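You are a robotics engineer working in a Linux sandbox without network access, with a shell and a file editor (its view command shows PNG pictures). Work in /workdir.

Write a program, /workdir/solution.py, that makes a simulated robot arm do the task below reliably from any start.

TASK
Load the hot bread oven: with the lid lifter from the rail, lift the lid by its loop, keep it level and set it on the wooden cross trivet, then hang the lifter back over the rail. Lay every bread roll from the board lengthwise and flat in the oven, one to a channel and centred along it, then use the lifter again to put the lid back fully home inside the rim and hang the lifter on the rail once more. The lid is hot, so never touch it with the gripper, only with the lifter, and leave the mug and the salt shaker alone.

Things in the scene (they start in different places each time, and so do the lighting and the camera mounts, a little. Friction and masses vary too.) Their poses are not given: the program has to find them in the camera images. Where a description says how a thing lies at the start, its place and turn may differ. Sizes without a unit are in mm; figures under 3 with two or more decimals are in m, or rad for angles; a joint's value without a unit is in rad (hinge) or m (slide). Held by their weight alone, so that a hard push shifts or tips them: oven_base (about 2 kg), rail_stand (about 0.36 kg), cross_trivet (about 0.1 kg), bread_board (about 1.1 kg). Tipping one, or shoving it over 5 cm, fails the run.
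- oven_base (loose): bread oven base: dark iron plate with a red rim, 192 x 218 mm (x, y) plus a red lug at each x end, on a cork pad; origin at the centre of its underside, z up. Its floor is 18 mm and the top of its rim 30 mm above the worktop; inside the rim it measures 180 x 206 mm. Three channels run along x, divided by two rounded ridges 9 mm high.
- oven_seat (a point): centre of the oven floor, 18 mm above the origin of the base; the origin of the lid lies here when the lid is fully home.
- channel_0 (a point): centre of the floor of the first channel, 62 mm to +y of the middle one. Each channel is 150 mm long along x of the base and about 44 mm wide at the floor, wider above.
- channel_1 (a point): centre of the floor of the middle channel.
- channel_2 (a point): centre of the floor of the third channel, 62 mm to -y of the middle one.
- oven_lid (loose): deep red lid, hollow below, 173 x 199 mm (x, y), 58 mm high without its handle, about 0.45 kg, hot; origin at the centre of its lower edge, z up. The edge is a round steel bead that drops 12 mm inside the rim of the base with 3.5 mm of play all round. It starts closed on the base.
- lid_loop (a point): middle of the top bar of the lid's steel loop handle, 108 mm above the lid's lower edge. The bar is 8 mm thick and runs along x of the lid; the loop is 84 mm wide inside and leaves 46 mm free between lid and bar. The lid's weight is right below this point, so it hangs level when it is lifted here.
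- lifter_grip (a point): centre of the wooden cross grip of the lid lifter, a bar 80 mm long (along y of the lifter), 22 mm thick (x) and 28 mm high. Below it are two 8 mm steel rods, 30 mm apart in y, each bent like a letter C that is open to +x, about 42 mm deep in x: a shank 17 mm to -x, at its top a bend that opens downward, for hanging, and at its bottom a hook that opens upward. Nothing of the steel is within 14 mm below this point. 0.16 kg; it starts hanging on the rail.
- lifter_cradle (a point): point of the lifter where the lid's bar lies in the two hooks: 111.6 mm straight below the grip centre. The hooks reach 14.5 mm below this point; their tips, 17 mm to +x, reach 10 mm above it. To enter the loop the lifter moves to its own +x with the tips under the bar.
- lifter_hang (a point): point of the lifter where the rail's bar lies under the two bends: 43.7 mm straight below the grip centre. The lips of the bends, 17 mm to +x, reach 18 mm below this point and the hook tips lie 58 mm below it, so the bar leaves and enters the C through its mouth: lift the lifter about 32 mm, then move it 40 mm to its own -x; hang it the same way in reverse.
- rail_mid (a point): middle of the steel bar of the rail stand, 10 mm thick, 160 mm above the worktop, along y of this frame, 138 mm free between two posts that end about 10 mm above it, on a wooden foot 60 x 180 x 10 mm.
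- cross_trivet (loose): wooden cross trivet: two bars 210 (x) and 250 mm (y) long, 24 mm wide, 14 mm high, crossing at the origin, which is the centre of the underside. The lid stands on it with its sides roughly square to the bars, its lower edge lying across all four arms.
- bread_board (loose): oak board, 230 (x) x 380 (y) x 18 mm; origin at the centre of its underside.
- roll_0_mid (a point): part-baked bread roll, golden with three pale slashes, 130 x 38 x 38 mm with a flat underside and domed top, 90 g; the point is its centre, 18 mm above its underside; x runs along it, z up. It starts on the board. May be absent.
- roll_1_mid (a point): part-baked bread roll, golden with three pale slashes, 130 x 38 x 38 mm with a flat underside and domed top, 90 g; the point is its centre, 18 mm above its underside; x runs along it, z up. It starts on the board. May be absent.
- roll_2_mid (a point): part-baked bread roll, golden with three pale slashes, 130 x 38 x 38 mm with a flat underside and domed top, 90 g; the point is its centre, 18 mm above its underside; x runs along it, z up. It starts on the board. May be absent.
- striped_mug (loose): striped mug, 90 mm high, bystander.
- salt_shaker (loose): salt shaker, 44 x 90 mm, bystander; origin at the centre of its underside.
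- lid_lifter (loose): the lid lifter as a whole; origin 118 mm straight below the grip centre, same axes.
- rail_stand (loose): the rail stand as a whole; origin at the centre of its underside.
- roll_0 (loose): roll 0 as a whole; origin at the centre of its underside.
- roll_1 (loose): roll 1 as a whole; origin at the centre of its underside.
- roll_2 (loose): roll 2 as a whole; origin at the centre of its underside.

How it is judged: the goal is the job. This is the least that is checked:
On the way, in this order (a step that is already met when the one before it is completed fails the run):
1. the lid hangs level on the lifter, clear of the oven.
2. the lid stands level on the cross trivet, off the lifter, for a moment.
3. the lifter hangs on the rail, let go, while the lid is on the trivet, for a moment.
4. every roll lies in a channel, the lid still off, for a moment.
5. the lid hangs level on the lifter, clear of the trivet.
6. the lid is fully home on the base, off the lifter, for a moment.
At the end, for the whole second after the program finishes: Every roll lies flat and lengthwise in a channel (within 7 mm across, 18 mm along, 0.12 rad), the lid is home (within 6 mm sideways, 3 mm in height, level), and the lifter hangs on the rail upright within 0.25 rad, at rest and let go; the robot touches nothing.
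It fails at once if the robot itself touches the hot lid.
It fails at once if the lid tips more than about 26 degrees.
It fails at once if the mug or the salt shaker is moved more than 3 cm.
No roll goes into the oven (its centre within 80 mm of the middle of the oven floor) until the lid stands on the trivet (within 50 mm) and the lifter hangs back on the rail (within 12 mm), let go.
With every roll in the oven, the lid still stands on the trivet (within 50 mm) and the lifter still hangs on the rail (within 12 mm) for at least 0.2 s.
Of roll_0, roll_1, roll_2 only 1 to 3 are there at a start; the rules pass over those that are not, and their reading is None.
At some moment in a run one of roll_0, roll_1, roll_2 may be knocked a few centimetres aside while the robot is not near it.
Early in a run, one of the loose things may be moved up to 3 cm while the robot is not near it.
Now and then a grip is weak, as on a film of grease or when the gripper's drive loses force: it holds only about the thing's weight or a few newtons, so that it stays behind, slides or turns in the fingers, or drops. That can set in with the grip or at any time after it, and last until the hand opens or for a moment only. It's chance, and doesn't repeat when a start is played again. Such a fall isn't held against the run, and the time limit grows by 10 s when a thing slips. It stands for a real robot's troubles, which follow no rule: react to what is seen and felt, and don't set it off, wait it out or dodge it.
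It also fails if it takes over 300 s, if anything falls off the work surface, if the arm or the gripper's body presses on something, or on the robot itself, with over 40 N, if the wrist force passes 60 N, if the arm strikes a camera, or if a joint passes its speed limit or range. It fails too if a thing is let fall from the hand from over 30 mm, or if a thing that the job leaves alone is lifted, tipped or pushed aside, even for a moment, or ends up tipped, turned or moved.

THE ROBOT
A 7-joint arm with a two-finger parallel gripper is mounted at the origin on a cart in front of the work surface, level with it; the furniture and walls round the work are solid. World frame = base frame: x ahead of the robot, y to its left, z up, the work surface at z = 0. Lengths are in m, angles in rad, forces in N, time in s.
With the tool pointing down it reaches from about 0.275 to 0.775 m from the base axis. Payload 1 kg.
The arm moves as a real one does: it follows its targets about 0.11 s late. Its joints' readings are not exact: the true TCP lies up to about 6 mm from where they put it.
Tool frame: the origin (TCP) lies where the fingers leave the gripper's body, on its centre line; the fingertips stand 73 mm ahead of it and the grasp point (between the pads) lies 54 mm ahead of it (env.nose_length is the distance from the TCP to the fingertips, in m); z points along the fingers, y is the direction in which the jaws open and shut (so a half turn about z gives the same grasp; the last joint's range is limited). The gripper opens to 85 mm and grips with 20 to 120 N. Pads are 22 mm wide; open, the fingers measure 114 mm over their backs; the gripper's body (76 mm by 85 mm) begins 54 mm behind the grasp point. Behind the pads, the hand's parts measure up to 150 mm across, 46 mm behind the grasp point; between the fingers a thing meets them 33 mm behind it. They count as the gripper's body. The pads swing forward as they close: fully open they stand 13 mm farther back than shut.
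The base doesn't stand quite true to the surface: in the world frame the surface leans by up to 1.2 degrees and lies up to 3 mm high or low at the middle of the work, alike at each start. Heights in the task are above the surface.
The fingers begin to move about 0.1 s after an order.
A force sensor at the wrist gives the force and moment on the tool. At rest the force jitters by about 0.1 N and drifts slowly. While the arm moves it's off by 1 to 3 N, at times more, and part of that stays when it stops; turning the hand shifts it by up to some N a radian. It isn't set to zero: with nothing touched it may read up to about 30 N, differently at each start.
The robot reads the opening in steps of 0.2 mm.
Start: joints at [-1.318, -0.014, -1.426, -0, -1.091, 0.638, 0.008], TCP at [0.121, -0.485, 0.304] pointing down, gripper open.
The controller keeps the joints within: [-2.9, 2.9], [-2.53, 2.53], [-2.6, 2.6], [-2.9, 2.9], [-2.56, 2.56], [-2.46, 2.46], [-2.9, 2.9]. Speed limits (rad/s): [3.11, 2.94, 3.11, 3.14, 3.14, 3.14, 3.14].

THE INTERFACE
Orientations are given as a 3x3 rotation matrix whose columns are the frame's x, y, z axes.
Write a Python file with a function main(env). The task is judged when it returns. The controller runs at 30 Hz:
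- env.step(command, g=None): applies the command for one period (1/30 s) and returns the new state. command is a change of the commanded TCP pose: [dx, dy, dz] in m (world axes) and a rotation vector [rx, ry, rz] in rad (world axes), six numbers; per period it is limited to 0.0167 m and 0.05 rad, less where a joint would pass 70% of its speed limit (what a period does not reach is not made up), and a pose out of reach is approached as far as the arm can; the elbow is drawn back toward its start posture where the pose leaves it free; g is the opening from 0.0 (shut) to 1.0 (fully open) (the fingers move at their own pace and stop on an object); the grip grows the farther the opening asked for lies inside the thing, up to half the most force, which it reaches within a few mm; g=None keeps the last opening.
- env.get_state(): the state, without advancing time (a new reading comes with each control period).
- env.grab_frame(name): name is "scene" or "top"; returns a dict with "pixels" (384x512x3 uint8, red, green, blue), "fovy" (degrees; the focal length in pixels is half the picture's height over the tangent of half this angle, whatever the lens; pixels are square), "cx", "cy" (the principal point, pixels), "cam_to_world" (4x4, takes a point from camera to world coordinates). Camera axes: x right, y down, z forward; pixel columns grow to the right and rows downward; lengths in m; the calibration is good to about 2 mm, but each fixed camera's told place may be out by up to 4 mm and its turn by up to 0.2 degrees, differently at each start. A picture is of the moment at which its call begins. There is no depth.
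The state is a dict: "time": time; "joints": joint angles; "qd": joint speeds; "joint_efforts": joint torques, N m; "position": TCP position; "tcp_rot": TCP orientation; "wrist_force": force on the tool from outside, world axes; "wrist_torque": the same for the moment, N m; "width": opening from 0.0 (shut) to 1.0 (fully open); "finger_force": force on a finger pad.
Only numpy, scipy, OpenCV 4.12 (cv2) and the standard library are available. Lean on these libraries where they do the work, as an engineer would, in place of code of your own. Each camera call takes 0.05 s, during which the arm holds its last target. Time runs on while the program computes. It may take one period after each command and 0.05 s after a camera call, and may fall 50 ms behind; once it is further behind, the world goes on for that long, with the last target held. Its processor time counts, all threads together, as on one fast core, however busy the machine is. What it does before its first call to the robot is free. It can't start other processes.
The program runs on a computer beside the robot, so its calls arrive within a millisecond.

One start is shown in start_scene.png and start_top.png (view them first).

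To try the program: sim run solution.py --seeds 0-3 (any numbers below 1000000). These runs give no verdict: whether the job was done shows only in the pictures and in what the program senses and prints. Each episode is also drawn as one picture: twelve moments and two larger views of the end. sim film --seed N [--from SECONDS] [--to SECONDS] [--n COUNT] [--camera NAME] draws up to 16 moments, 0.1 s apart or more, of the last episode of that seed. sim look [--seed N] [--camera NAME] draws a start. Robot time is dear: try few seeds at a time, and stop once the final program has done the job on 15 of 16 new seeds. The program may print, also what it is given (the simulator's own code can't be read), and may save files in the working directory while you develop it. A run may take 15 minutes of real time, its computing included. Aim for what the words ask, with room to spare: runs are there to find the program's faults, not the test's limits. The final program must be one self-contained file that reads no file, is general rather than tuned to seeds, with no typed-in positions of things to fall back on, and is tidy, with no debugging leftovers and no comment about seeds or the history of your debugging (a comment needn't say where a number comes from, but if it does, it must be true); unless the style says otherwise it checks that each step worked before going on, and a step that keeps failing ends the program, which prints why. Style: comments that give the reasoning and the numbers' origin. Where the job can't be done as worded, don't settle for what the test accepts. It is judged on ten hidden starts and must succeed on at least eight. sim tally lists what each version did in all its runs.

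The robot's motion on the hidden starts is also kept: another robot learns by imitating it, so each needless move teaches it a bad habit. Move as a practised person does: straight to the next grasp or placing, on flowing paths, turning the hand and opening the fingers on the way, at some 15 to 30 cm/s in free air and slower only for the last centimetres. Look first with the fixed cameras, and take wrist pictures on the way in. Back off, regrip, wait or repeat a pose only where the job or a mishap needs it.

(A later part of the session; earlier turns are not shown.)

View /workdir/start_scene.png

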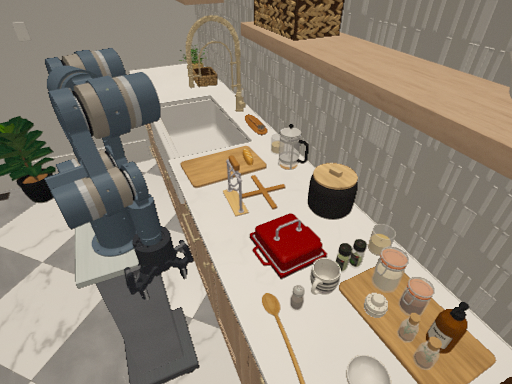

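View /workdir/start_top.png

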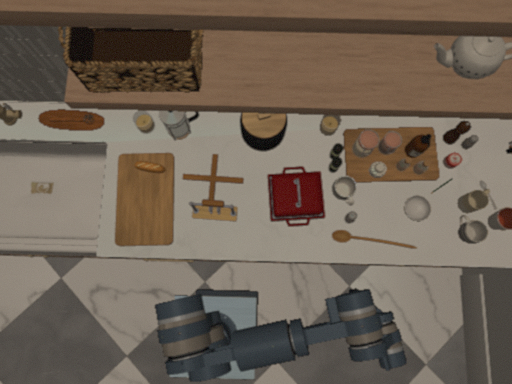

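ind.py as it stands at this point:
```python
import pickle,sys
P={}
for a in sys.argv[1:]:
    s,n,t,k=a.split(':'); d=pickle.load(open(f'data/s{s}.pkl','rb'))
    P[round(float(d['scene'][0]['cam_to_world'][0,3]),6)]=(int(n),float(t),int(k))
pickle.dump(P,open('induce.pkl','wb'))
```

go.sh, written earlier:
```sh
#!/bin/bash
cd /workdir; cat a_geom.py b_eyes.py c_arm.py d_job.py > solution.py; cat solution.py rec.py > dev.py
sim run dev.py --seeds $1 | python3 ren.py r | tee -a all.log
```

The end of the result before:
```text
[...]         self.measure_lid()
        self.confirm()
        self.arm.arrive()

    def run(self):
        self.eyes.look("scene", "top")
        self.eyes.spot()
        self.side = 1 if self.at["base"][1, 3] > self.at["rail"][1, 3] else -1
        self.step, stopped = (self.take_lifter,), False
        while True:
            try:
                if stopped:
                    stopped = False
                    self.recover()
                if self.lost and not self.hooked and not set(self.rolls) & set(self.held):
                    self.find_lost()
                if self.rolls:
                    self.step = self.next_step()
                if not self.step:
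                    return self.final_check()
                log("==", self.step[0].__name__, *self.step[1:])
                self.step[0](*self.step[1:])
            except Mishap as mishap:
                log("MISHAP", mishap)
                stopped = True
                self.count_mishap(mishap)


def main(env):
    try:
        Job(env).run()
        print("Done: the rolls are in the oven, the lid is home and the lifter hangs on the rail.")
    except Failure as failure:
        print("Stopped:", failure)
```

```bash
cd /workdir; sed -n 285,490p d_job.py
```

```bash
cd /workdir; sed -n '/def parts(self, things)/,/def shift_costs/p' b_eyes.py
```

```bash
cd /workdir; python3 ind.py 1:2:1.5:8 3:2:1.9:8; ./go.sh 1,3 > last.log; cat last.log | cut -c1-220
```

```text
        self.close_in(above(goal(), NEAR))
        eyes.follow("rail", "lifter")
        if eyes.follow_lifter_on_rail() < SEEN:
            self.lost.add("lifter")
            self.confirm()
        self.go_in(goal(), -UP)
        eyes.also("top")
        if self.lid_is_on("trivet"):
            self.review(self.rolls)
            self.confirm()
        elif self.lid_is_on("base"):
            eyes.follow("base", "lid")
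        needed = not self.lid_is_on(self.lid_stand())     # or else it hangs askew and only needs straightening
        self.grip("lifter", inv(grasp), GRIP_THICKNESS, 0.03, (LIFT_OFF_RAIL if needed else 0.008) * UP)
        self.regrip = False
        if not needed:
            return self.lower_on_rail()
        arm.shift(BACK_OFF * self.at["rail"][:3, 0], SLOW)

    def hang_lifter(self, tilt=0.0):
        arm, eyes = self.arm, self.eyes

        def goal(back, lift):
            return self.tool_for("lifter", self.on_rail(0, tilt) @ pose((-back, 0, lift)))

        self.travel(goal(FAR, LIFT_OFF_RAIL + 0.004), 0.028, HOOK_BOTTOM - 0.008, speed=CARRY if self.regrip else FAST)
        self.close_in(goal(NEAR, LIFT_OFF_RAIL))
        eyes.follow("rail")
        self.check_in_hand("lifter")
        self.go_in(goal(0, LIFT_OFF_RAIL), self.on_rail(0, tilt)[:3, 0])
        arm.queue(goal(0, 0.007), SLOW)
        if not self.regrip:
            self.measure_lid()
            if not self.lid_is_on(self.lid_stand()):
                self.tries_at_closing += self.lid_stand() == "base"
                raise Mishap("the lid has not gone right down")
            self.confirm()
            if self.lid_is_on("trivet"):
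                eyes.also("top")
                eyes.follow("board")
                self.review(self.rolls)
                self.tries_at_closing = 0
        arm.lower(goal(0, 0.001))
        self.leave_lifter(0)

    def lower_on_rail(self):
        """Hang the lifter straight back while its C is still round the rail."""
        arm = self.arm
        _, along, z = (inv(self.at["rail"]) @ arm.goal() @ self.held["lifter"])[:3, 3]
        goal = self.tool_for("lifter", self.on_rail(along))
        arm.queue(above(goal, max(z - RAIL_Z - HANG, 0)), CREEP)
        arm.lower(goal, 0.03)
        self.leave_lifter(along)

    def leave_lifter(self, along):
        self.let_go("lifter", self.arm.width() + 0.038)
        self.at["lifter"] = self.on_rail(along)
        self.arm.shift(-0.05 * self.arm.goal()[:3, 2], SLOW, through=True)

    # -- the lid

    def at_loop(self, lid, back, depth):
        """Tool pose that has the lid's bar `depth` below the grip and `back` ahead of it. The C opens
        toward the oven's side, so the lifter enters on its way from the rail without passing the loop."""
        bar = pose(apply(lid, LOOP_Z * UP), yaw_of(lid) + self.side * np.pi / 2)
        return self.tool_for("lifter", bar @ pose((-back, 0, depth)))

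    def measure_lid(self):
        """Fit the standing lid with all six freedoms, which tells whether it has gone right down."""
        before = self.at["lid"]
        score = self.eyes.refine(["lid"], (0.005, 0.002, 0.002, 0.04, 0.04, 0.05))
        log("lid stands", round(score, 2), brief(inv(before) @ self.at["lid"]))
        if score < 0.6:     # a lid in the right place scores 0.8 or more
            self.lost.add("lid")
        self.level_lid()

    def level_lid(self):
        for stand in ("trivet", "base"):
            if self.lid_is_on(stand):
                self.at["lid"] = flat(self.at["lid"], self.lid_place(stand)[2, 3])

    def carry_height(self):
        """For the lid's edge: clear of the rim, or of the rolls once there are any in the oven."""
        return 0.018 + max([RIM_Z] + [self.at[name][2, 3] + ROLL_HEIGHT for name in self.rolls if self.in_oven(name)])

    def hang_lid_on_hooks(self):
        self.held["lid"] = (self.held["lifter"] @ pose(-CRADLE * UP, -self.side * np.pi / 2) @ pose(-LOOP_Z * UP))

    def hook_lid(self, stand):
        arm, eyes = self.arm, self.eyes
        self.travel(self.at_loop(self.at["lid"], FAR + 0.012, IN_MOUTH + 0.004), 0.028, HOOK_BOTTOM - 0.014)
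        self.close_in(self.at_loop(self.at["lid"], NEAR + 0.01, IN_MOUTH))
        if eyes.follow(*(("base", "lid") if self.lid_is_on("base") else ("lid",))) < 0.6:
            self.lost.add("lid")
            self.confirm()
        self.check_in_hand("lifter")
        lid = self.at["lid"]
        self.go_in(self.at_loop(lid, 0, IN_MOUTH), self.side * flat(lid, 0)[:3, 1])
        self.hooked = True
        arm.queue(self.at_loop(lid, 0, CRADLE - 0.006), SLOW)
        # Slowly up as the hooks take the weight, until the edge is 14 mm above the rim.
        arm.queue(self.at_loop(lid, 0, CRADLE + 0.026), CREEP)
        arm.run(0.5)
        self.unloaded = arm.lift_force()
        del self.at["lid"]
        self.hang_lid_on_hooks()
        eyes.look("scene", "top")
        eyes.follow(stand)
        if stand == "base":
            self.review(self.rolls)
        else:
            eyes.follow("rail")

    def lid_hangs(self):
        log("lid weighs", round(self.unloaded - self.arm.lift_force(6), 1))
        return self.unloaded - self.arm.lift_force(6) > LID_WEIGHT

    def carry_lid(self, stand):
        arm, eyes = self.arm, self.eyes
        start, end = arm.goal() @ self.held["lid"], flat(self.lid_place(stand), self.carry_height())
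        corners = lattice(1, 1, 1, 0) * (*BOXES["lid"][0][:2], 0)
        half = np.max([np.abs(corners @ (inv(self.at["rail"]) @ T)[:3, :3].T) for T in (start, end)], (0, 1))
        goal = self.tool_for("lid", end)
        a, b = coordinates(arm.goal())[:3], coordinates(goal)[:3]
        way = self.round_rail(a, b, half[:2] + 0.008)
        # It climbs as it goes, and is at full height before it comes over the oven.
        gap = norm(a[:2] - self.at["base"][:2, 3]) - 0.24
        if gap < 0.03 and b[2] > a[2]:
            arm.shift((b[2] - a[2]) * UP, CREEP)
            a[2] = b[2]
        s = np.union1d(arc_length(way), [max(gap, 0.001)])
        via = np.c_[resample(way, arc_length(way), s), np.interp(s, (0, max(gap, 0.001)), (a[2], b[2]))]
        leaving = len(arm.plan) * PERIOD
        arm.queue(goal, CARRY, via, swing=LID_SWING)
        arm.wait(max(leaving, 0.3) + 0.25)
        if not self.lid_hangs():
            raise Mishap("the lid did not come up")

        over = RIM_Z if stand == "base" else TRIVET_Z
        arm.run(0.15)
        arm.queue(self.tool_for("lid", flat(end, over + 0.026)), SLOW)
        self.close_in(self.tool_for("lid", flat(end, over + 0.007)))
        eyes.also("top")
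        hanging = self.held["lid"]
        score = eyes.refine(["lid"], (0.005, 0.002, 0.001, 0.05, 0.03, 0.02), pivot=pose(LOOP_Z * UP), blurs=(0.8,))
        slip = inv(hanging) @ self.held["lid"]
        bar = apply(slip, LOOP_Z * UP) - LOOP_Z * UP
        log("lid on hooks", round(score, 2), brief(slip), "bar", (bar * 1000).round(1))
        if score < 0.6:
            self.held["lid"] = hanging
            raise Mishap("the lid does not hang as it should")
        # Across the bar the lid may be in mid-swing, so there it is the bar that counts.
        self.held["lid"] = hanging @ pose((slip[0, 3], bar[1], 0), yaw_of(slip))
        place = self.lid_place(stand)
        arm.queue(self.tool_for("lid", flat(place, over + 0.002)), CREEP)
        arm.queue(self.tool_for("lid", above(place, -0.002)), CREEP)
        arm.run(0.1)
        del self.held["lid"]
        self.at["lid"] = place
        self.unhook()

    def unhook(self):
        lid = self.at["lid"]
        self.arm.queue(self.at_loop(lid, 0, IN_MOUTH), SLOW)
        self.arm.queue(self.at_loop(lid, BACK_OFF, IN_MOUTH + 0.002), SLOW)
        self.arm.run(0.1)
        self.hooked = False

    # -- the rolls

    def roll_grasp(self, name, opening):
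        """Jaws across the roll's middle, turned the way that is nearer to how the hand comes from the rail or the oven.
        A roll that has fallen close to the lid or the rail is taken toward an end, or aslant."""
        for slant in (0, 0.3, -0.3, 0.6, -0.6):
            for along in (0, 0.02, -0.02, 0.04, -0.04):
                centre = self.at[name] @ pose((along, 0, ROLL_HEIGHT / 2), rotvec=(slant, 0, 0))
                options = [centre @ tool_pose((0, 0, ROLL_PINCH - ROLL_HEIGHT / 2, yaw, 0, 0)) for yaw in (0, np.pi)]
                tool = min(filter(in_joint_range, options), key=lambda T: abs(coordinates(T)[3] - self.side * np.pi / 4))
                if self.hand_fits(tool, opening):
                    return tool
        raise Failure(f"{name} lies where the fingers cannot reach it without touching the lid or the rail")

    def pick_roll(self, name):
        arm, eyes = self.arm, self.eyes
        # Next to another thing the fingers open only 6 mm wider than the roll on each side.
        sides = apply(self.at[name], [(0, -0.04, 0), (0, 0.04, 0)])
        tight = self.height_near(sides, 0.02, set(self.at) - {name}).max() > self.at[name][2, 3] + 0.005
        opening = 0.048 if tight else 0.06

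        def goal(back):
            return self.roll_grasp(name, opening) @ pose(-back * UP)

        self.travel(goal(FAR), 0.06, 0.02, drop=0.015)
        arm.wait(0.4)
        arm.opening = opening
        self.close_in(goal(NEAR))
        if eyes.follow(name) < 0.45:
            self.lost.add(name)
            self.confirm()
        grasp = goal(0)
        self.go_in(goal(0.03) if tight else grasp, grasp[:3, 2])
        eyes.also("top")
        if eyes.follow_lifter_on_rail() < SEEN:
            self.lost.add("lifter")
        self.review(set(self.rolls) - set(self.loose_rolls()))
        self.confirm()
```

```text
    def parts(self, things):
        """(height, corners in the drawing, rod width, material, normal) of each part that can show."""
        parts = []
        for shape, T in things:
            uv, depth = self.cam.project(apply(T, shape.points))
            uv -= self.corner
            if (uv.max(0) < -3).any() or (uv.min(0) > np.add(self.size, 3)).any():
                continue
            fixed = np.rint(((uv + 0.5) * SUB - 0.5) * 16).astype(np.int32)    # OpenCV's 4 fraction bits
            centre, axis = apply(T, shape.centre), shape.axis @ T[:3, :3].T
            eye = self.cam.pose[:3, 3] - centre
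            eye /= norm(eye, axis=1, keepdims=True)
            facing, is_rod = (axis * eye).sum(1), shape.radius > 0
            normal = np.where(is_rod[:, None], 0.8 * (eye - facing[:, None] * axis), axis)
            width = (2 * shape.radius * self.cam.focal * SUB / depth.mean()).astype(int).tolist()
            parts += [(centre[i, 2], fixed[shape.spans[i]], width[i], shape.material[i], normal[i])
                      for i in np.flatnonzero(is_rod | (facing > 0))]
        return parts

    def paint(self, parts, values, channels):
        """Both cameras look down, so along any ray the higher part is the nearer: paint from low to high."""
        canvas = np.zeros((self.size[1] * SUB, self.size[0] * SUB, channels), np.uint8 if channels > 1 else np.uint16)
        for (_, corners, width, _, _), value in sorted(zip(parts, values), key=lambda pair: pair[0][0]):
            if width:
                cv2.line(canvas, *corners.tolist(), value, width, cv2.LINE_8, 4)
            else:
                cv2.fillConvexPoly(canvas, corners, value, cv2.LINE_8, 4)
        return canvas

    def shrink(self, canvas):
        small = cv2.resize(canvas, self.size, interpolation=cv2.INTER_AREA).astype(np.float32)
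        return cv2.GaussianBlur(small, (0, 0), self.cam.softness)

    @staticmethod
    def shading(parts):
        """The matrix that takes the materials' colour terms to the parts' colours."""
        terms = np.zeros((len(parts), len(MATERIALS), 4), np.float32)
        if parts:
            terms[np.arange(len(parts)), [p[3] for p in parts]] = np.c_[np.ones(len(parts)), [p[4] for p in parts] - UP]
        return terms.reshape(len(parts), 4 * len(MATERIALS))

    def layer(self, parts):
        """Colour and coverage of the parts alone (160 levels to 1, since some things outshine the worktop)."""
        values = np.c_[self.shading(parts) @ self.colours, np.ones(len(parts))] * 160
        return self.shrink(self.paint(parts, values.clip(0, 255).tolist(), 4)) / 160

    def draw(self, own):
        layer = self.layer(self.others + self.parts(own))
        return layer[..., :3] + (1 - layer[..., 3:]) * self.backdrop

    def error(self, own, blur):
        return cv2.GaussianBlur((self.image - self.draw(own)) * self.clear[..., None], (0, 0), blur)[self.used]

    def match_colours(self, own):
        """Robust least squares for the colour terms, held loosely to the camera's."""
        parts = self.others + self.parts(own)
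        terms = self.shading(parts)
        present = np.flatnonzero(terms.any(0))
        table = np.pad(np.c_[terms[:, present], np.ones(len(parts), np.float32)], ((1, 0), (0, 0)))
        mix = self.shrink(table.take(self.paint(parts, range(1, len(parts) + 1), 1)[..., 0], 0))[self.used]
        A, b = mix[:, :-1], self.image[self.used] - (1 - mix[:, -1:]) * self.backdrop[self.used]
        self.colours = self.cam.colours.copy()
        for _ in range(3):
            weighted = A.T * trust(b - A @ self.colours[present])
            self.colours[present] = np.linalg.solve(weighted @ A + np.eye(len(present)),
                                                    weighted @ b + self.cam.colours[present])

    def shift_costs(self, own, shifts):
```

```text
seed 1: ran (41.62 s)
  peaks (forces smoothed over 0.04 s; joint_speed as a share of its limit): {'wrist_N': 13.38, 'joint_speed': 0.62}
  printed:
    0.12 == take_lifter
    0.27 lifter on rail 0.47 508 [0, 0, 0, 0, -8, 0]
    0.93 survey {'base': [453, 297, 0, 0, 0, 34], 'board': [497, -289, 0, 0, 0, -1613], 'trivet': [624, -6, 0, 0, 0, -1], 'rail': [477, -26, 0, 0, 0, -87], 'lid': [453, 297, 18, 0, 0, 34], 'lifter': [477, -26, 204, 12, -
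    2.68 hand [ 0.465 -0.048  0.322] total [-1.1 -0.6  0. ] 0.72
    2.72 follow ('rail', 'lifter') ['scene'] 0.88 693 [0, 0, 0, 0, 0, -1]
    2.78 lifter on rail 0.6 207 [0, -1, 0, 0, 3, 0]
    2.93 follow ('base', 'lid') ['scene', 'top'] 0.93 4455 [0, 0, 0, 0, 0, -4]
    3.70 grip lifter 0.0213 59.42077338695526 [0, 0, 0, 0, 2, 1]
    3.70 == hook_lid trivet
    5.98 hand [0.464 0.211 0.27 ] total [-0.9  0.7  0. ] 0.85
    6.02 follow ('base', 'lid') ['scene'] 0.9 1429 [0, 0, 0, 0, 0, 2]
    6.08 lifter in hand 0.63 240 [0, 2, 1, 4, 0, 0]
    7.12 follow ('trivet',) ['scene', 'top'] 0.93 1196 [0, 0, 0, 0, 0, -1]
    7.15 follow ('rail',) ['scene', 'top'] 0.92 1218 [0, -1, 0, 0, 0, -1]
    7.15 == carry_lid trivet
    7.82 lid weighs 3.6
    10.83 hand [ 0.617 -0.005  0.317] total [-0.2  1.5  0. ] 0.85
    11.05 lid on hooks 0.93 [0, 0, -4, -23, 11, -2] bar [ 1.   2.8 -4.3]
    11.85 == hang_lifter
    13.38 hand [ 0.541 -0.042  0.304] total [-0.8  0.7  0. ] 0.76
    13.50 follow ('rail',) ['scene'] 0.87 561 [0, -1, 0, 0, 0, -1]
    13.57 lifter in hand 0.63 283 [0, 0, -2, 2, 0, 0]
    13.67 lid stands 0.91 [2, 2, -3, -9, 8, -4]
    13.85 follow ('board',) ['scene', 'top'] 0.94 8876 [0, 0, 0, 0, 0, 1]
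    13.92 follow ('roll0',) ['scene', 'top'] 0.9 293 [0, 0, 0, 0, 0, 2]
    14.88 == pick_roll roll0
    16.97 hand [ 0.613 -0.287  0.18 ] total [-0.8  1.7  0. ] 0.8
    17.00 follow ('roll0',) ['scene'] 0.9 152 [1, 0, 0, 0, 0, -1]
    17.18 lifter on rail 0.67 400 [0, 2, 0, 0, 11, 0]
    17.98 grip roll0 0.0359 67.61206269264221 [-1, 0, 0, 1, 2, 1]
    17.98 == place_roll roll0
    18.25 MISHAP the grip went weak
    18.55 recover roll0 ['roll0'] 0.0367152224824356 5.7759954035282135
    19.28 == pick_roll roll0
    20.03 hand [ 0.621 -0.299  0.144] total [-0.9  2.3  0. ] 0.77
    20.07 follow ('roll0',) ['scene'] 0.77 154 [2, -1, 0, 0, 0, -16]
    20.22 lifter on rail 0.67 400 [1, 2, 0, 0, 11, 0]
    21.05 grip roll0 0.0359 67.76390075683594 [0, 0, 0, 1, 2, 0]
    21.05 == place_roll roll0
    23.97 hand [0.468 0.28  0.171] total [-1.9  0.5  0. ] 0.86
    24.03 follow ('base',) ['scene'] 0.92 1161 [0, 1, 0, 0, 0, 1]
    24.13 roll0 in hand 0.77 185 [-1, 0, -1, 0, 3, 0]
    24.98 == take_lifter
    27.07 hand [ 0.473 -0.014  0.323] total [-1.   0.7  0. ] 0.71
    27.13 follow ('rail', 'lifter') ['scene'] 0.87 687 [0, 0, 0, 0, 0, -3]
    27.17 lifter on rail 0.55 209 [0, 2, 0, 0, 8, 0]
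    27.32 follow ('roll0',) ['scene', 'top'] 0.93 542 [-1, -1, 0, 0, 0, -8]
    27.32 roll0 in oven [-1, -1, 0, 0, 0, -8]
    28.08 grip lifter 0.0213 59.40041899681091 [0, 0, 0, 0, 1, 0]
    28.08 == hook_lid base
    30.40 hand [ 0.609 -0.068  0.266] total [-0.2  2.   0. ] 0.85
    30.50 follow ('lid',) ['scene'] 0.89 1433 [-1, -2, 0, 0, 0, -3]
    30.57 lifter in hand 0.58 267 [0, -1, 1, 3, 0, 0]
    31.53 follow ('base',) ['scene', 'top'] 0.91 3942 [0, 0, 0, 0, 0, 0]
    31.57 follow ('roll0',) ['scene', 'top'] 0.95 543 [0, 0, 0, 0, 0, 1]
    31.57 roll0 in oven [-2, -2, 0, 0, 0, -7]
    31.57 == carry_lid base
    32.13 lid weighs 4.2
    35.28 hand [0.447 0.297 0.34 ] total [-1.1  0.3  0. ] 0.86
    35.47 lid on hooks 0.92 [-1, -1, -1, -10, 2, -3] bar [-0.6 -0.1 -1.3]
    36.50 == hang_lifter
    38.12 hand [ 0.535 -0.016  0.296] total [-0.9  1.   0. ] 0.76
    38.18 follow ('rail',) ['scene'] 0.89 554 [0, -1, 0, 0, 0, 0]
    38.25 lifter in hand 0.69 260 [0, 0, 1, 13, 0, 0]
    38.35 lid stands 0.85 [1, 2, -2, 4, 2, 13]
    40.08 lifter on rail 0.62 210 [2, 0, 0, 0, 40, 0]
    40.28 lid stands 0.87 [-1, -2, -1, 7, 6, -7]
    Done: the rolls are in the oven, the lid is home and the lifter hangs on the rail.
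seed 3: ran (26.57 s, 0.09 s of it while the program computed)
  peaks (forces smoothed over 0.04 s; joint_speed as a share of its limit): {'wrist_N': 22.24, 'joint_speed': 0.59}
  printed:
    0.12 == take_lifter
    0.29 jump ['lifter'] [0.001 0.024 0.   ] -91.3 -25.1
    0.36 lifter on rail 0.71 404 [-1, -25, 0, 0, -20, 0]
    1.06 survey {'base': [467, -297, 0, 0, 0, 34], 'board': [473, 285, 0, 0, 0, 1502], 'trivet': [585, -31, 0, 0, 0, -22], 'rail': [451, -11, 0, 0, 0, -57], 'lid': [467, -297, 18, 0, 0, 34], 'lifter': [453, 13, 204, 32, 
    2.71 hand [ 0.442 -0.027  0.322] total [0.4 1.9 0. ] 0.72
    2.74 follow ('rail', 'lifter') ['scene'] 0.87 626 [0, 0, 0, 0, 0, 2]
    2.77 lifter on rail 0.59 175 [0, -25, 0, 0, -9, 0]
    2.99 follow ('base', 'lid') ['scene', 'top'] 0.91 6105 [0, 1, 0, 0, 0, 0]
    3.99 grip lifter 0.0213 59.85495328903198 [0, 0, 0, 0, 3, -2]
    3.99 == hook_lid trivet
    6.44 hand [ 0.465 -0.214  0.271] total [0.9 2.5 0. ] 0.85
    6.51 follow ('base', 'lid') ['scene'] 0.93 3217 [0, 1, 0, 0, 0, -1]
    6.58 lifter in hand 0.64 312 [0, 0, 2, -10, 0, 0]
    7.61 follow ('trivet',) ['scene', 'top'] 0.83 1032 [0, 0, 0, 0, 0, 0]
    7.71 follow ('rail',) ['scene', 'top'] 0.9 1082 [0, 0, 0, 0, 0, 5]
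    7.71 == carry_lid trivet
    8.31 lid weighs 4.8
    10.93 hand [ 0.578 -0.033  0.317] total [ 1.3  3.4 -0. ] 0.85
    11.11 lid on hooks 0.94 [-2, 1, -1, -1, 11, -4] bar [-0.8  1.4 -1.3]
    11.94 == hang_lifter
    13.62 hand [ 0.514 -0.003  0.307] total [ 0.7  3.5 -0. ] 0.81
    13.66 follow ('rail',) ['scene'] 0.86 500 [0, 0, 0, 0, 0, -2]
    13.69 lifter in hand 0.58 225 [0, -1, 0, 23, 0, 0]
    13.79 lid stands 0.92 [2, 2, -2, -14, 2, -2]
    13.97 follow ('board',) ['scene', 'top'] 0.9 4701 [-1, 0, 0, 0, 0, 0]
    14.04 follow ('roll0',) ['scene', 'top'] 0.88 88 [0, -1, 0, 0, 0, 9]
    15.04 == pick_roll roll0
    17.02 hand [0.468 0.248 0.18 ] total [-0.6  1.5 -0. ] 0.72
    17.06 follow ('roll0',) ['scene'] 0.87 66 [1, 0, 0, 0, 0, -5]
    17.24 lifter on rail 0.7 369 [2, 2, 0, 0, 35, 0]
    18.04 grip roll0 0.0359 65.17923474311829 [0, 0, 0, -1, 2, 0]
    18.04 == place_roll roll0
    19.94 INDUCE (2, 1.9, 8) [ 0.54  -0.087  0.237]
    20.38 MISHAP the load slipped out of the fingers
    20.98 recover roll0 ['roll0'] 0.02595386416861827 0.0
    23.41 follow ('rail', 'lifter') ['scene', 'top'] 0.9 1277 [0, 0, 0, 0, 0, 0]
    23.51 follow ('trivet',) ['scene', 'top'] 0.37 433 [0, -1, 0, 0, 0, 1]
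    23.61 follow ('base',) ['scene', 'top'] 0.9 5991 [0, 0, 0, 0, 0, 0]
    24.51 hunt roll0 -248.5 0.81 [548, -156, 10, 213, 18, -3056]
    24.68 hunt roll0 -248.3 0.81 [548, -156, 10, 202, -10, -3059]
    25.27 roll angle {0: 264, 1: 338, -1: 358, 2: 321}
    25.27 == pick_roll roll0
    Stopped: roll0 lies where the fingers cannot reach it without touching the lid or the rail
seed 1 drawn, picture: /workdir/pics/film_40_1.png
seed 3 drawn, picture: /workdir/pics/film_40_3.png
2 run
```

View /workdir/pics/film_40_3.png

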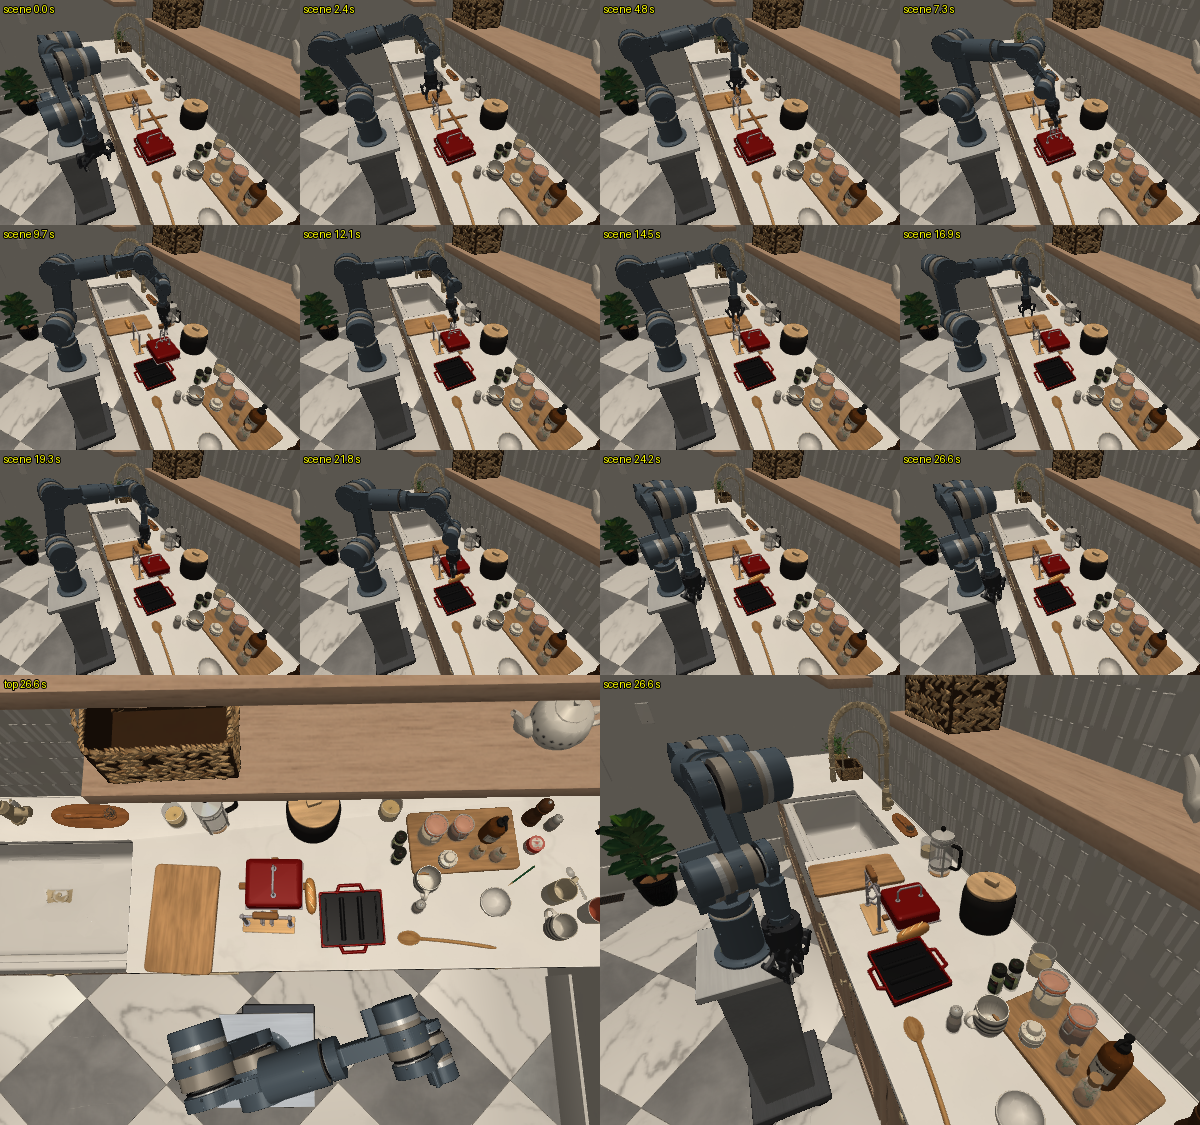

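```bash
cd /workdir; python3 ind.py 1:2:1.5:8 4:2:2.5:8 12:2:1.1:8; ./go.sh 1,4,12 > last.log; grep -vE "follow|hand \[|lifter on rail|in hand|lid " last.log | cut -c1-200
```

```text
seed 1: ran (151.12 s, 0.14 s of it while the program computed)
  peaks (forces smoothed over 0.04 s; joint_speed as a share of its limit): {'wrist_N': 50.52, 'joint_speed': 0.62}
  printed:
    0.12 == take_lifter
    1.27 survey {'base': [453, 297, 0, 0, 0, 34], 'board': [497, -289, 0, 0, 0, -1613], 'trivet': [624, -6, 0, 0, 0, -1], 'rail': [477, -26, 0, 0, 0, -87], 'lid': [453, 297, 18, 0, 0, 34], 'lifter': [
    3.70 grip lifter 0.0213 59.41702365875244 [0, 0, 0, 0, 2, 1]
    11.85 == hang_lifter
    14.88 == pick_roll roll0
    17.98 grip roll0 0.0359 67.66939043998718 [-1, 0, 0, 1, 2, 1]
    17.98 == place_roll roll0
    19.52 INDUCE (2, 1.5, 8) [ 0.6   -0.034  0.24 ]
    19.95 MISHAP the load slipped out of the fingers
    20.55 recover roll0 ['roll0'] 0.02595386416861827 0.0
    24.28 hunt roll0 -189.6 0.76 [572, 67, 76, -13, 38, 765]
    24.52 hunt roll0 -189.7 0.76 [572, 67, 76, -20, 39, 775]
    25.15 roll angle {0: 266, 1: 266, -1: 185, 2: 228}
    25.15 == pick_roll roll0
    28.65 grip roll0 0.0329 60.40995240211487 [-1, 0, 0, 1, 0, 0]
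    28.65 == place_roll roll0
    30.93 jump ['roll0'] [-0.003 -0.032  0.016] -36.7 -10.2
    31.00 line up [ 0.001  0.027 -0.033  0.     0.024  0.   ]
    32.15 met [-0.0004  0.0003  0.0132]
    35.78 hunt roll0 -19.9 0.78 [428, -255, 21, -37, -36, -1601]
    35.92 hunt roll0 -19.9 0.78 [427, -257, 23, -29, -37, -1590]
    36.58 roll angle {0: 171, 1: 137, -1: 152, 2: 140}
    36.58 == right_roll roll0
    43.78 hunt roll0 -14.6 0.69 [452, -272, 40, -73, -71, -1601]
    44.02 hunt roll0 -13.2 0.71 [452, -277, 46, -59, -75, -1581]
    44.45 roll angle {0: 212, 1: 190, -1: 187, 2: 191}
    44.45 == pick_roll roll0
    46.57 jump ('roll0',) [-0.032 -0.036  0.   ] -4.0 3.7
    46.67 line up [-0.03  -0.037 -0.038  0.011 -0.     0.001]
    48.02 grip roll0 0.0323 45.24219989776611 [0, 0, 0, 2, 2, -1]
    48.02 == place_roll roll0
    48.80 jump ['roll0'] [-0.001 -0.032 -0.007] -5.7 40.8
    48.83 line up [ 0.001  0.025 -0.011  0.     0.072  0.   ]
    50.08 met [-0.0005  0.0005  0.0131]
    53.58 hunt roll0 -21.7 0.78 [427, -250, 25, -53, -51, -1614]
    53.82 hunt roll0 -21.7 0.77 [428, -248, 22, -31, 42, 1508]
    54.28 roll angle {0: 201, 1: 159, -1: 179, 2: 169}
    54.28 == pick_roll roll0
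    57.02 grip roll0 0.0327 61.238425970077515 [0, 0, 0, 1, 2, -1]
    57.02 == place_roll roll0
    57.80 jump ['roll0'] [-0.001 -0.028  0.009] -18.2 8.8
    57.83 line up [ 0.001  0.023 -0.026  0.     0.057  0.   ]
    59.02 met [-0.0001  0.0005  0.0117]
    62.48 hunt roll0 -20.3 0.79 [427, -263, 23, -28, -27, -1594]
    62.72 hunt roll0 -19.3 0.78 [427, -263, 23, 23, 29, -1576]
    63.28 roll angle {0: 180, 1: 144, -1: 159, 2: 152}
    63.28 == right_roll roll0
    70.52 hunt roll0 -19.7 0.8 [459, -265, 24, -40, -39, -1578]
    70.72 hunt roll0 -19.7 0.78 [459, -265, 24, 8, 10, -1558]
    71.32 roll angle {0: 185, 1: 154, -1: 167, 2: 154}
    71.32 == right_roll roll0
    78.78 hunt roll0 -20.4 0.8 [491, -265, 24, -42, -43, -1549]
    78.98 hunt roll0 -19.6 0.77 [492, -266, 23, 26, 34, -1516]
    79.48 roll angle {0: 172, 1: 141, -1: 162, 2: 152}
    79.48 == right_roll roll0
    87.08 hunt roll0 -21.4 0.79 [523, -265, 24, -45, -46, -1545]
    87.32 hunt roll0 -20.3 0.75 [523, -267, 24, 41, 54, -1501]
    87.92 roll angle {0: 168, 1: 140, -1: 163, 2: 147}
    87.92 == pick_roll roll0
    91.08 grip roll0 0.0327 61.02639555931091 [1, 0, 0, 1, 2, -2]
    91.08 == place_roll roll0
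    92.00 jump ['roll0'] [-0.001 -0.032  0.005] -18.1 17.1
    92.07 line up [ 0.001  0.027 -0.024 -0.     0.062  0.   ]
    93.35 met [ 0.0002 -0.0002  0.01  ]
    97.02 hunt roll0 -19.8 0.79 [427, -261, 22, -72, -69, -1599]
    97.22 hunt roll0 -19.5 0.78 [428, -262, 23, -34, -43, -1582]
    97.85 roll angle {0: 176, 1: 140, -1: 158, 2: 149}
    97.85 == right_roll roll0
    104.68 hunt roll0 -20.4 0.79 [459, -261, 22, -47, -46, -1584]
    104.82 hunt roll0 -19.9 0.78 [460, -262, 22, 2, 2, -1557]
    105.18 roll angle {0: 177, 1: 150, -1: 157, 2: 149}
    105.18 == right_roll roll0
    112.78 hunt roll0 -19.8 0.79 [426, -261, 22, -46, -46, -1572]
    113.02 hunt roll0 -20.0 0.77 [426, -263, 23, 1, 2, -1545]
    113.72 roll angle {0: 181, 1: 159, -1: 163, 2: 151}
    113.72 == right_roll roll0
    121.12 hunt roll0 -20.7 0.78 [392, -261, 21, -26, -26, -1524]
    121.38 hunt roll0 -20.9 0.77 [392, -261, 22, 32, 43, -1495]
    121.95 roll angle {0: 181, 1: 156, -1: 157, 2: 149}
    121.95 == right_roll roll0
    129.18 hunt roll0 -20.6 0.77 [359, -262, 21, -20, -22, -1497]
    129.42 hunt roll0 -20.9 0.77 [359, -265, 24, -11, -15, -1482]
    129.75 roll angle {0: 185, 1: 148, -1: 157, 2: 150}
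    129.75 == pick_roll roll0
    132.85 grip roll0 0.0329 59.67819035053253 [0, 0, 0, 1, 2, 0]
    132.85 == place_roll roll0
    133.70 jump ['roll0'] [-0.    -0.032  0.004] -16.7 18.5
    133.77 line up [ 0.001  0.027 -0.025  0.     0.058  0.   ]
    134.95 met [-0.0001  0.0004  0.0118]
    138.58 hunt roll0 -19.2 0.79 [427, -261, 23, -44, -43, -1597]
    138.75 hunt roll0 -18.3 0.77 [427, -262, 23, 22, 28, -1568]
    139.32 roll angle {0: 173, 1: 139, -1: 154, 2: 148}
    139.32 == right_roll roll0
    146.38 hunt roll0 -19.2 0.8 [458, -263, 24, -44, -43, -1583]
    146.55 hunt roll0 -19.1 0.78 [459, -263, 22, 9, 11, -1559]
    147.12 roll angle {0: 182, 1: 149, -1: 168, 2: 162}
    147.12 == right_roll roll0
    Stopped: too many mishaps, the last being: roll0 will not lie flat
seed 4: ran (58.38 s)
  peaks (forces smoothed over 0.04 s; joint_speed as a share of its limit): {'wrist_N': 26.12, 'joint_speed': 0.58}
  printed:
    0.12 == take_lifter
    0.23 jump ['lifter'] [-0.002  0.02   0.   ] -102.5 -35.6
    1.67 survey {'base': [475, 256, 0, 0, 0, -170], 'board': [512, -255, 0, 0, 0, -1534], 'trivet': [614, 23, 0, 0, 0, -21], 'rail': [477, 33, 0, 0, 0, 115], 'lid': [475, 256, 18, 0, 0, -170], 'lifter
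    4.03 grip lifter 0.0213 61.732521057128906 [0, 0, 0, 0, 3, 0]
    7.67 jump ('trivet',) [ 0.016 -0.008  0.   ] -542.6 91.0
    12.42 == hang_lifter
    15.62 == pick_roll roll0
    18.75 grip roll0 0.0359 67.84694910049438 [0, 0, 0, 1, 2, 0]
    18.75 == place_roll roll0
    21.28 INDUCE (2, 2.5, 8) [0.516 0.269 0.189]
    21.82 MISHAP the load slipped out of the fingers
    22.12 recover roll0 ['roll0'] 0.02595386416861827 0.0
    25.48 hunt roll0 -245.0 0.9 [483, 318, 19, -24, 2, 2969]
    25.68 hunt roll0 -245.6 0.91 [481, 318, 17, 16, 1, 2987]
    26.38 roll angle {0: 220, 1: 292, -1: 332, 2: 283}
    26.38 == pick_roll roll1
    29.85 roll0 in oven [-4, 62, 0, 0, 0, -3135]
    30.62 grip roll1 0.0359 65.37183880805969 [0, 0, 0, 1, 2, 0]
    30.62 == place_roll roll1
    34.35 == pick_roll roll2
    37.28 roll1 in oven [-2, 0, 0, 0, 0, -15]
    37.35 roll0 in oven [-4, 62, 0, 0, 0, -3134]
    38.02 grip roll2 0.0359 64.26942229270935 [0, 0, 0, 1, 2, 0]
    38.02 == place_roll roll2
    41.35 == take_lifter
    43.65 roll0 in oven [-4, 62, 0, 0, 0, -3135]
    43.72 roll1 in oven [-2, -1, 0, 0, 0, -9]
    43.82 roll2 in oven [-3, -63, 0, 0, 0, -23]
    44.42 grip lifter 0.0213 59.331727623939514 [0, 0, 0, 2, 2, 1]
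    48.17 roll0 in oven [-4, 62, 0, 0, 0, -3134]
    48.23 roll1 in oven [-3, -1, 0, 0, 0, -7]
    48.27 roll2 in oven [-4, -63, 0, 0, 0, -4]
    52.93 == hang_lifter
seed 12: ran (25.32 s)
  peaks (forces smoothed over 0.04 s; joint_speed as a share of its limit): {'wrist_N': 16.59, 'joint_speed': 0.63}
  printed:
    0.12 == take_lifter
    0.20 jump ['lifter'] [0.   0.02 0.  ] -50.9 0.6
    1.43 survey {'base': [440, -271, 0, 0, 0, -131], 'board': [541, 293, 0, 0, 0, 1476], 'trivet': [626, -73, 0, 0, 0, -120], 'rail': [421, 34, 0, 0, 0, -10], 'lid': [440, -271, 18, 0, 0, -131], 'lift
    3.83 grip lifter 0.0213 58.972490429878235 [1, 0, 0, 0, 3, -1]
    11.35 == hang_lifter
    14.35 == pick_roll roll0
    17.38 grip roll0 0.0359 66.66062593460083 [0, 0, 0, -1, 2, 0]
    17.38 == place_roll roll0
    18.52 INDUCE (2, 1.1, 8) [0.532 0.113 0.191]
    18.95 MISHAP the load slipped out of the fingers
    19.55 recover roll0 ['roll0'] 0.02595386416861827 0.0
    23.15 hunt roll0 -115.0 0.84 [523, 6, 7, -44, 54, 1233]
    23.35 hunt roll0 -114.6 0.84 [523, 6, 7, -35, 56, 1234]
    24.02 roll angle {0: 237, 1: 285, -1: 272, 2: 232}
    24.02 == pick_roll roll0
seed 1 drawn, picture: /workdir/pics/film_43_1.png
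seed 4 drawn, picture: /workdir/pics/film_43_4.png
seed 12 drawn, picture: /workdir/pics/film_43_12.png
3 run
```

```bash
cd /workdir; sed -n '/^seed 1:/,/^seed 4:/p' last.log | sed -n '/25.15 == pick/,/44.45/p' | cut -c1-200; tail -8 last.log; sim film --seed 1 --from 25 --to 41 --n 16 --camera scene
```

View /workdir/pics/film_43_12.png

```bash
cd /workdir; cat t6.py rep.py off.py plot.py
```

```text
    25.15 == pick_roll roll0
    27.63 hand [0.564 0.072 0.233] total [-1.3  1.7 -0. ] 0.77
    27.67 follow ('roll0',) ['scene'] 0.79 186 [3, 1, 0, 0, 0, -8]
    27.88 lifter on rail 0.69 397 [2, 2, 0, 0, 50, 0]
    28.65 grip roll0 0.0329 60.40995240211487 [-1, 0, 0, 1, 0, 0]
    28.65 == place_roll roll0
    30.90 hand [ 0.446 -0.278  0.174] total [-0.8  1.5 -0. ] 0.76
    30.93 follow ('base',) ['scene'] 0.96 1199 [0, 1, 0, 0, 0, 4]
    30.93 jump ['roll0'] [-0.003 -0.032  0.016] -36.7 -10.2
    31.00 roll0 in hand 0.53 206 [-27, 0, 14, 0, -24, 0]
    31.00 line up [ 0.001  0.027 -0.033  0.     0.024  0.   ]
    32.15 met [-0.0004  0.0003  0.0132]
    34.65 follow ('rail', 'lifter') ['scene', 'top'] 0.9 1426 [0, 0, 0, 0, 0, 0]
    34.75 follow ('trivet',) ['scene', 'top'] 0.49 359 [0, 0, 0, 0, 0, -5]
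    34.85 follow ('base',) ['scene', 'top'] 0.94 4302 [0, 0, 0, 0, 0, 0]
    35.78 hunt roll0 -19.9 0.78 [428, -255, 21, -37, -36, -1601]
    35.92 hunt roll0 -19.9 0.78 [427, -257, 23, -29, -37, -1590]
    36.58 roll angle {0: 171, 1: 137, -1: 152, 2: 140}
    36.58 == right_roll roll0
    42.78 follow ('rail', 'lifter') ['scene', 'top'] 0.9 1425 [0, 0, 0, 0, 0, 0]
    42.92 follow ('trivet',) ['scene', 'top'] 0.49 359 [0, 0, 0, 0, 0, 0]
    43.02 follow ('base',) ['scene', 'top'] 0.94 4302 [0, 0, 0, 0, 0, 0]
    43.78 hunt roll0 -14.6 0.69 [452, -272, 40, -73, -71, -1601]
    44.02 hunt roll0 -13.2 0.71 [452, -277, 46, -59, -75, -1581]
    44.45 roll angle {0: 212, 1: 190, -1: 187, 2: 191}
    23.35 hunt roll0 -114.6 0.84 [523, 6, 7, -35, 56, 1234]
    24.02 roll angle {0: 237, 1: 285, -1: 272, 2: 232}
    24.02 == pick_roll roll0
    Stopped: roll0 lies where the fingers cannot reach it without touching the lid or the rail
seed 1 drawn, picture: /workdir/pics/film_43_1.png
seed 4 drawn, picture: /workdir/pics/film_43_4.png
seed 12 drawn, picture: /workdir/pics/film_43_12.png
3 run
picture: /workdir/pics/part_3_1.png
```

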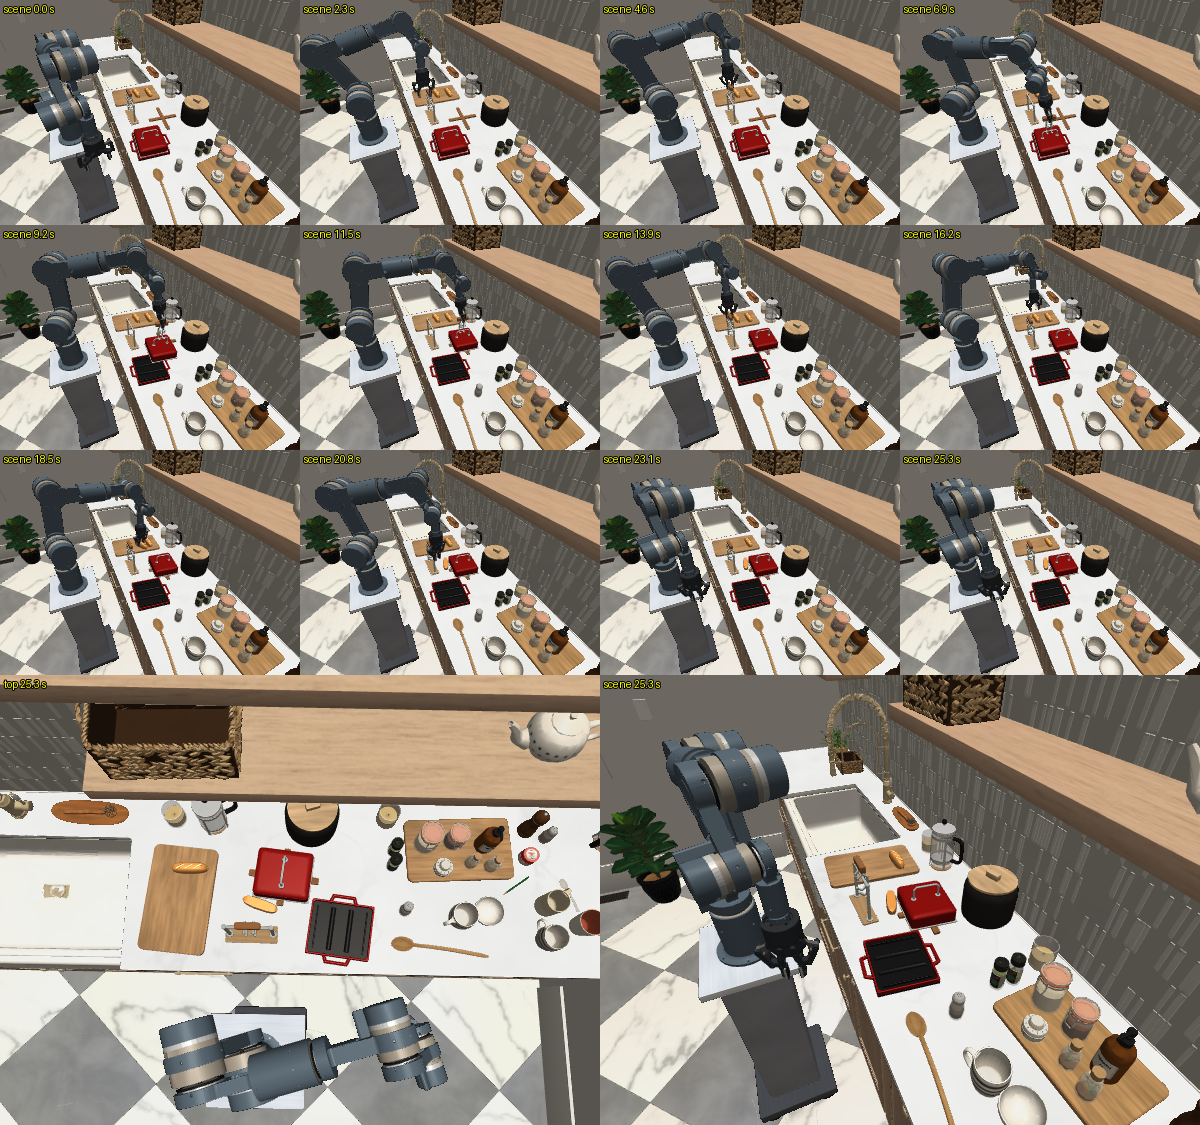

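```text
from rep import *
import off
def crop(seed,t,p,r=45,k=5):
    d=pickle.load(open(f'data/r{seed}.pkl','rb')); out=[]
    for c in ('scene','top'):
        n,st,f=min((s for s in d['shots'] if s[0]==c),key=lambda s:abs(s[1]['time']-t))
        uv=Camera(f,.5).project(np.array(p))[0]
        im=cv2.resize(cv2.getRectSubPix(f['pixels'],(2*r,2*r),tuple(uv.tolist())),None,fx=k,fy=k,interpolation=cv2.INTER_CUBIC)[...,::-1].copy()
        cv2.putText(im,'%s %.1f'%(seed,st['time']),(3,15),0,.5,(0,255,0)); out.append(im)
    return np.vstack(out)
if __name__=='__main__':
  cv2.imwrite('pics/z.png',np.vstack([np.hstack([crop(8,9,(.42,.17,.03)),crop(8,21,(.42,.17,.03)),crop(8,33,(.42,.17,.03)),crop(3,23,(.53,-.17,.03))]),
    np.hstack([crop(3,36,(.47,.26,.03)),crop(3,43.5,(.47,-.3,.03)),crop(3,52,(.47,-.3,.03)),crop(3,60,(.47,-.3,.03))])]))
from off import *
def log(*a): print(*a)
def brief(T): return np.r_[T[:3, 3] * 1000, Rotation.from_matrix(T[:3, :3]).as_rotvec() * 1000].round(0).astype(int).tolist()
import off; off.log=lambda *a:None; off.brief=brief
def restore(seed,t,d=None):
    d=d or pickle.load(open(f'data/r{seed}.pkl','rb'))
    e=Eyes(FakeEnv(),FakeArm()); e.arm.offset=np.zeros(3)
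    def take(i):
        n,st,f=d['shots'][i]; e.env.shot={n:f}; e.arm.state=st; e.also(n)
    off.log=lambda *a:None
    take(0);take(1); e.spot(); e.survey(); off.log=print
    i=min((i for i,s in enumerate(d['shots']) if s[0]=='scene'),key=lambda i:abs(d['shots'][i][1]['time']-t))
    j=i+1 if i+1<len(d['shots']) and d['shots'][i+1][0]=='top' else i
    sn=d['snaps'][i]; e.at.clear(); e.at.update(sn['at']); e.held.update(sn['held']); e.arm.offset=d['snaps'][j]['offset'].copy(); e.views={}
    take(i)
    if j>i: take(j)
    return e
import pickle,sys
exec(open('a_geom.py').read()+open('b_eyes.py').read())
class FakeArm:
    offset=np.zeros(3)
    def step(self):pass
    def keep_moving(self):pass
    def tool(self):
        T=np.eye(4);T[:3,:3]=self.state['tcp_rot'];T[:3,3]=self.state['position']; return pose(self.offset)@inv(WORKTOP_FELT)@T
class FakeEnv:
    def grab_frame(self,n): return self.shot[n]
def setshot(e,shot): e.env.shot=shot; e.arm.state=shot['state']; e.look()
def first(s):
    d=pickle.load(open(f'data/s{s}.pkl','rb')); return dict(state=d['state'],top=d['top'][0],scene=d['scene'][0])
def start(shot):
    e=Eyes(FakeEnv(),FakeArm()); e.scores=[]; setshot(e,shot); e.spot(); e.survey(); return e
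def show(e,names,k=5,margin=6):
    out=[]
    for v in e.views.values():
        own,oth=e.split(v,names); p=Patch(v,own,oth,margin); p.match_colours(own); r=p.draw(own)
        out.append(cv2.resize(np.hstack([p.image,r*(.4+.6*p.clear[...,None]),np.abs(r-p.image)*2*p.used[...,None]]),None,fx=k,fy=k,interpolation=cv2.INTER_NEAREST)[...,::-1]*200)
    return out
def tile(ims,name='pics/z.png',cols=1):
    W=max(i.shape[1] for i in ims)+6
    C=[np.vstack([np.pad(i,((0,4),(0,W-i.shape[1]),(0,0))) for i in ims[c::cols]]) for c in range(cols)]
    H=max(len(c) for c in C)
    cv2.imwrite(name,np.clip(np.hstack([np.pad(c,((0,H-len(c)),(0,0),(0,0))) for c in C]),0,255).astype(np.uint8))
np.set_printoptions(precision=3,suppress=True,linewidth=200)
import pickle,sys,numpy as np,cv2
def plot(seed,a=None,b=None):
    d=pickle.load(open(f'data/r{seed}.pkl','rb')); L=[l for l in d['log'] if a is None or a<=l['time']<=b]
    t=np.array([l['time'] for l in L]); P=np.array([l['position'] for l in L]); F=np.array([l['wrist_force'] for l in L]); M=np.array([l['wrist_torque'] for l in L])
    v=np.r_[0,np.linalg.norm(np.diff(P,axis=0),axis=1)/np.diff(t)]
    rows=[('xyz',P,-.45,.7),('speed',v[:,None],0,.35),('F',F-np.median(F,0),-12,12),('M',M-np.median(M,0),-1.5,1.5),('w,ff',np.array([[l['width']*85,l['finger_force']] for l in L]),0,90)]
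    W,H=1900,150; out=[]
    for n,Y,lo,hi in rows:
        im=np.full((H,W,3),255,np.uint8); X=(t-t[0])/(t[-1]-t[0])*(W-1)
        for s in range(int(t[0])+1,int(t[-1])+1):
            x=int((s-t[0])/(t[-1]-t[0])*(W-1)); cv2.line(im,(x,0),(x,H),(230,230,230))
            if n=='xyz' and (s%2==0 or t[-1]-t[0]<30): cv2.putText(im,str(s),(x,H-3),0,.4,(0,0,0))
        for y,c in zip(Y.T,((0,0,220),(0,160,0),(220,0,0))): cv2.polylines(im,[np.c_[X,np.clip((hi-y)/(hi-lo),0,1)*(H-1)].astype(np.int32)],False,c,1,cv2.LINE_AA)
        cv2.putText(im,f'{seed} {n} {lo}..{hi}',(2,12),0,.45,(0,0,0)); im[-1]=0; out.append(im)
    return np.vstack(out)
if __name__=='__main__':
    cv2.imwrite('pics/z.png',np.vstack([plot(*[x.split(':')[0]]+[float(y) for y in x.split(':')[1:]]) for x in sys.argv[1:]]))
```

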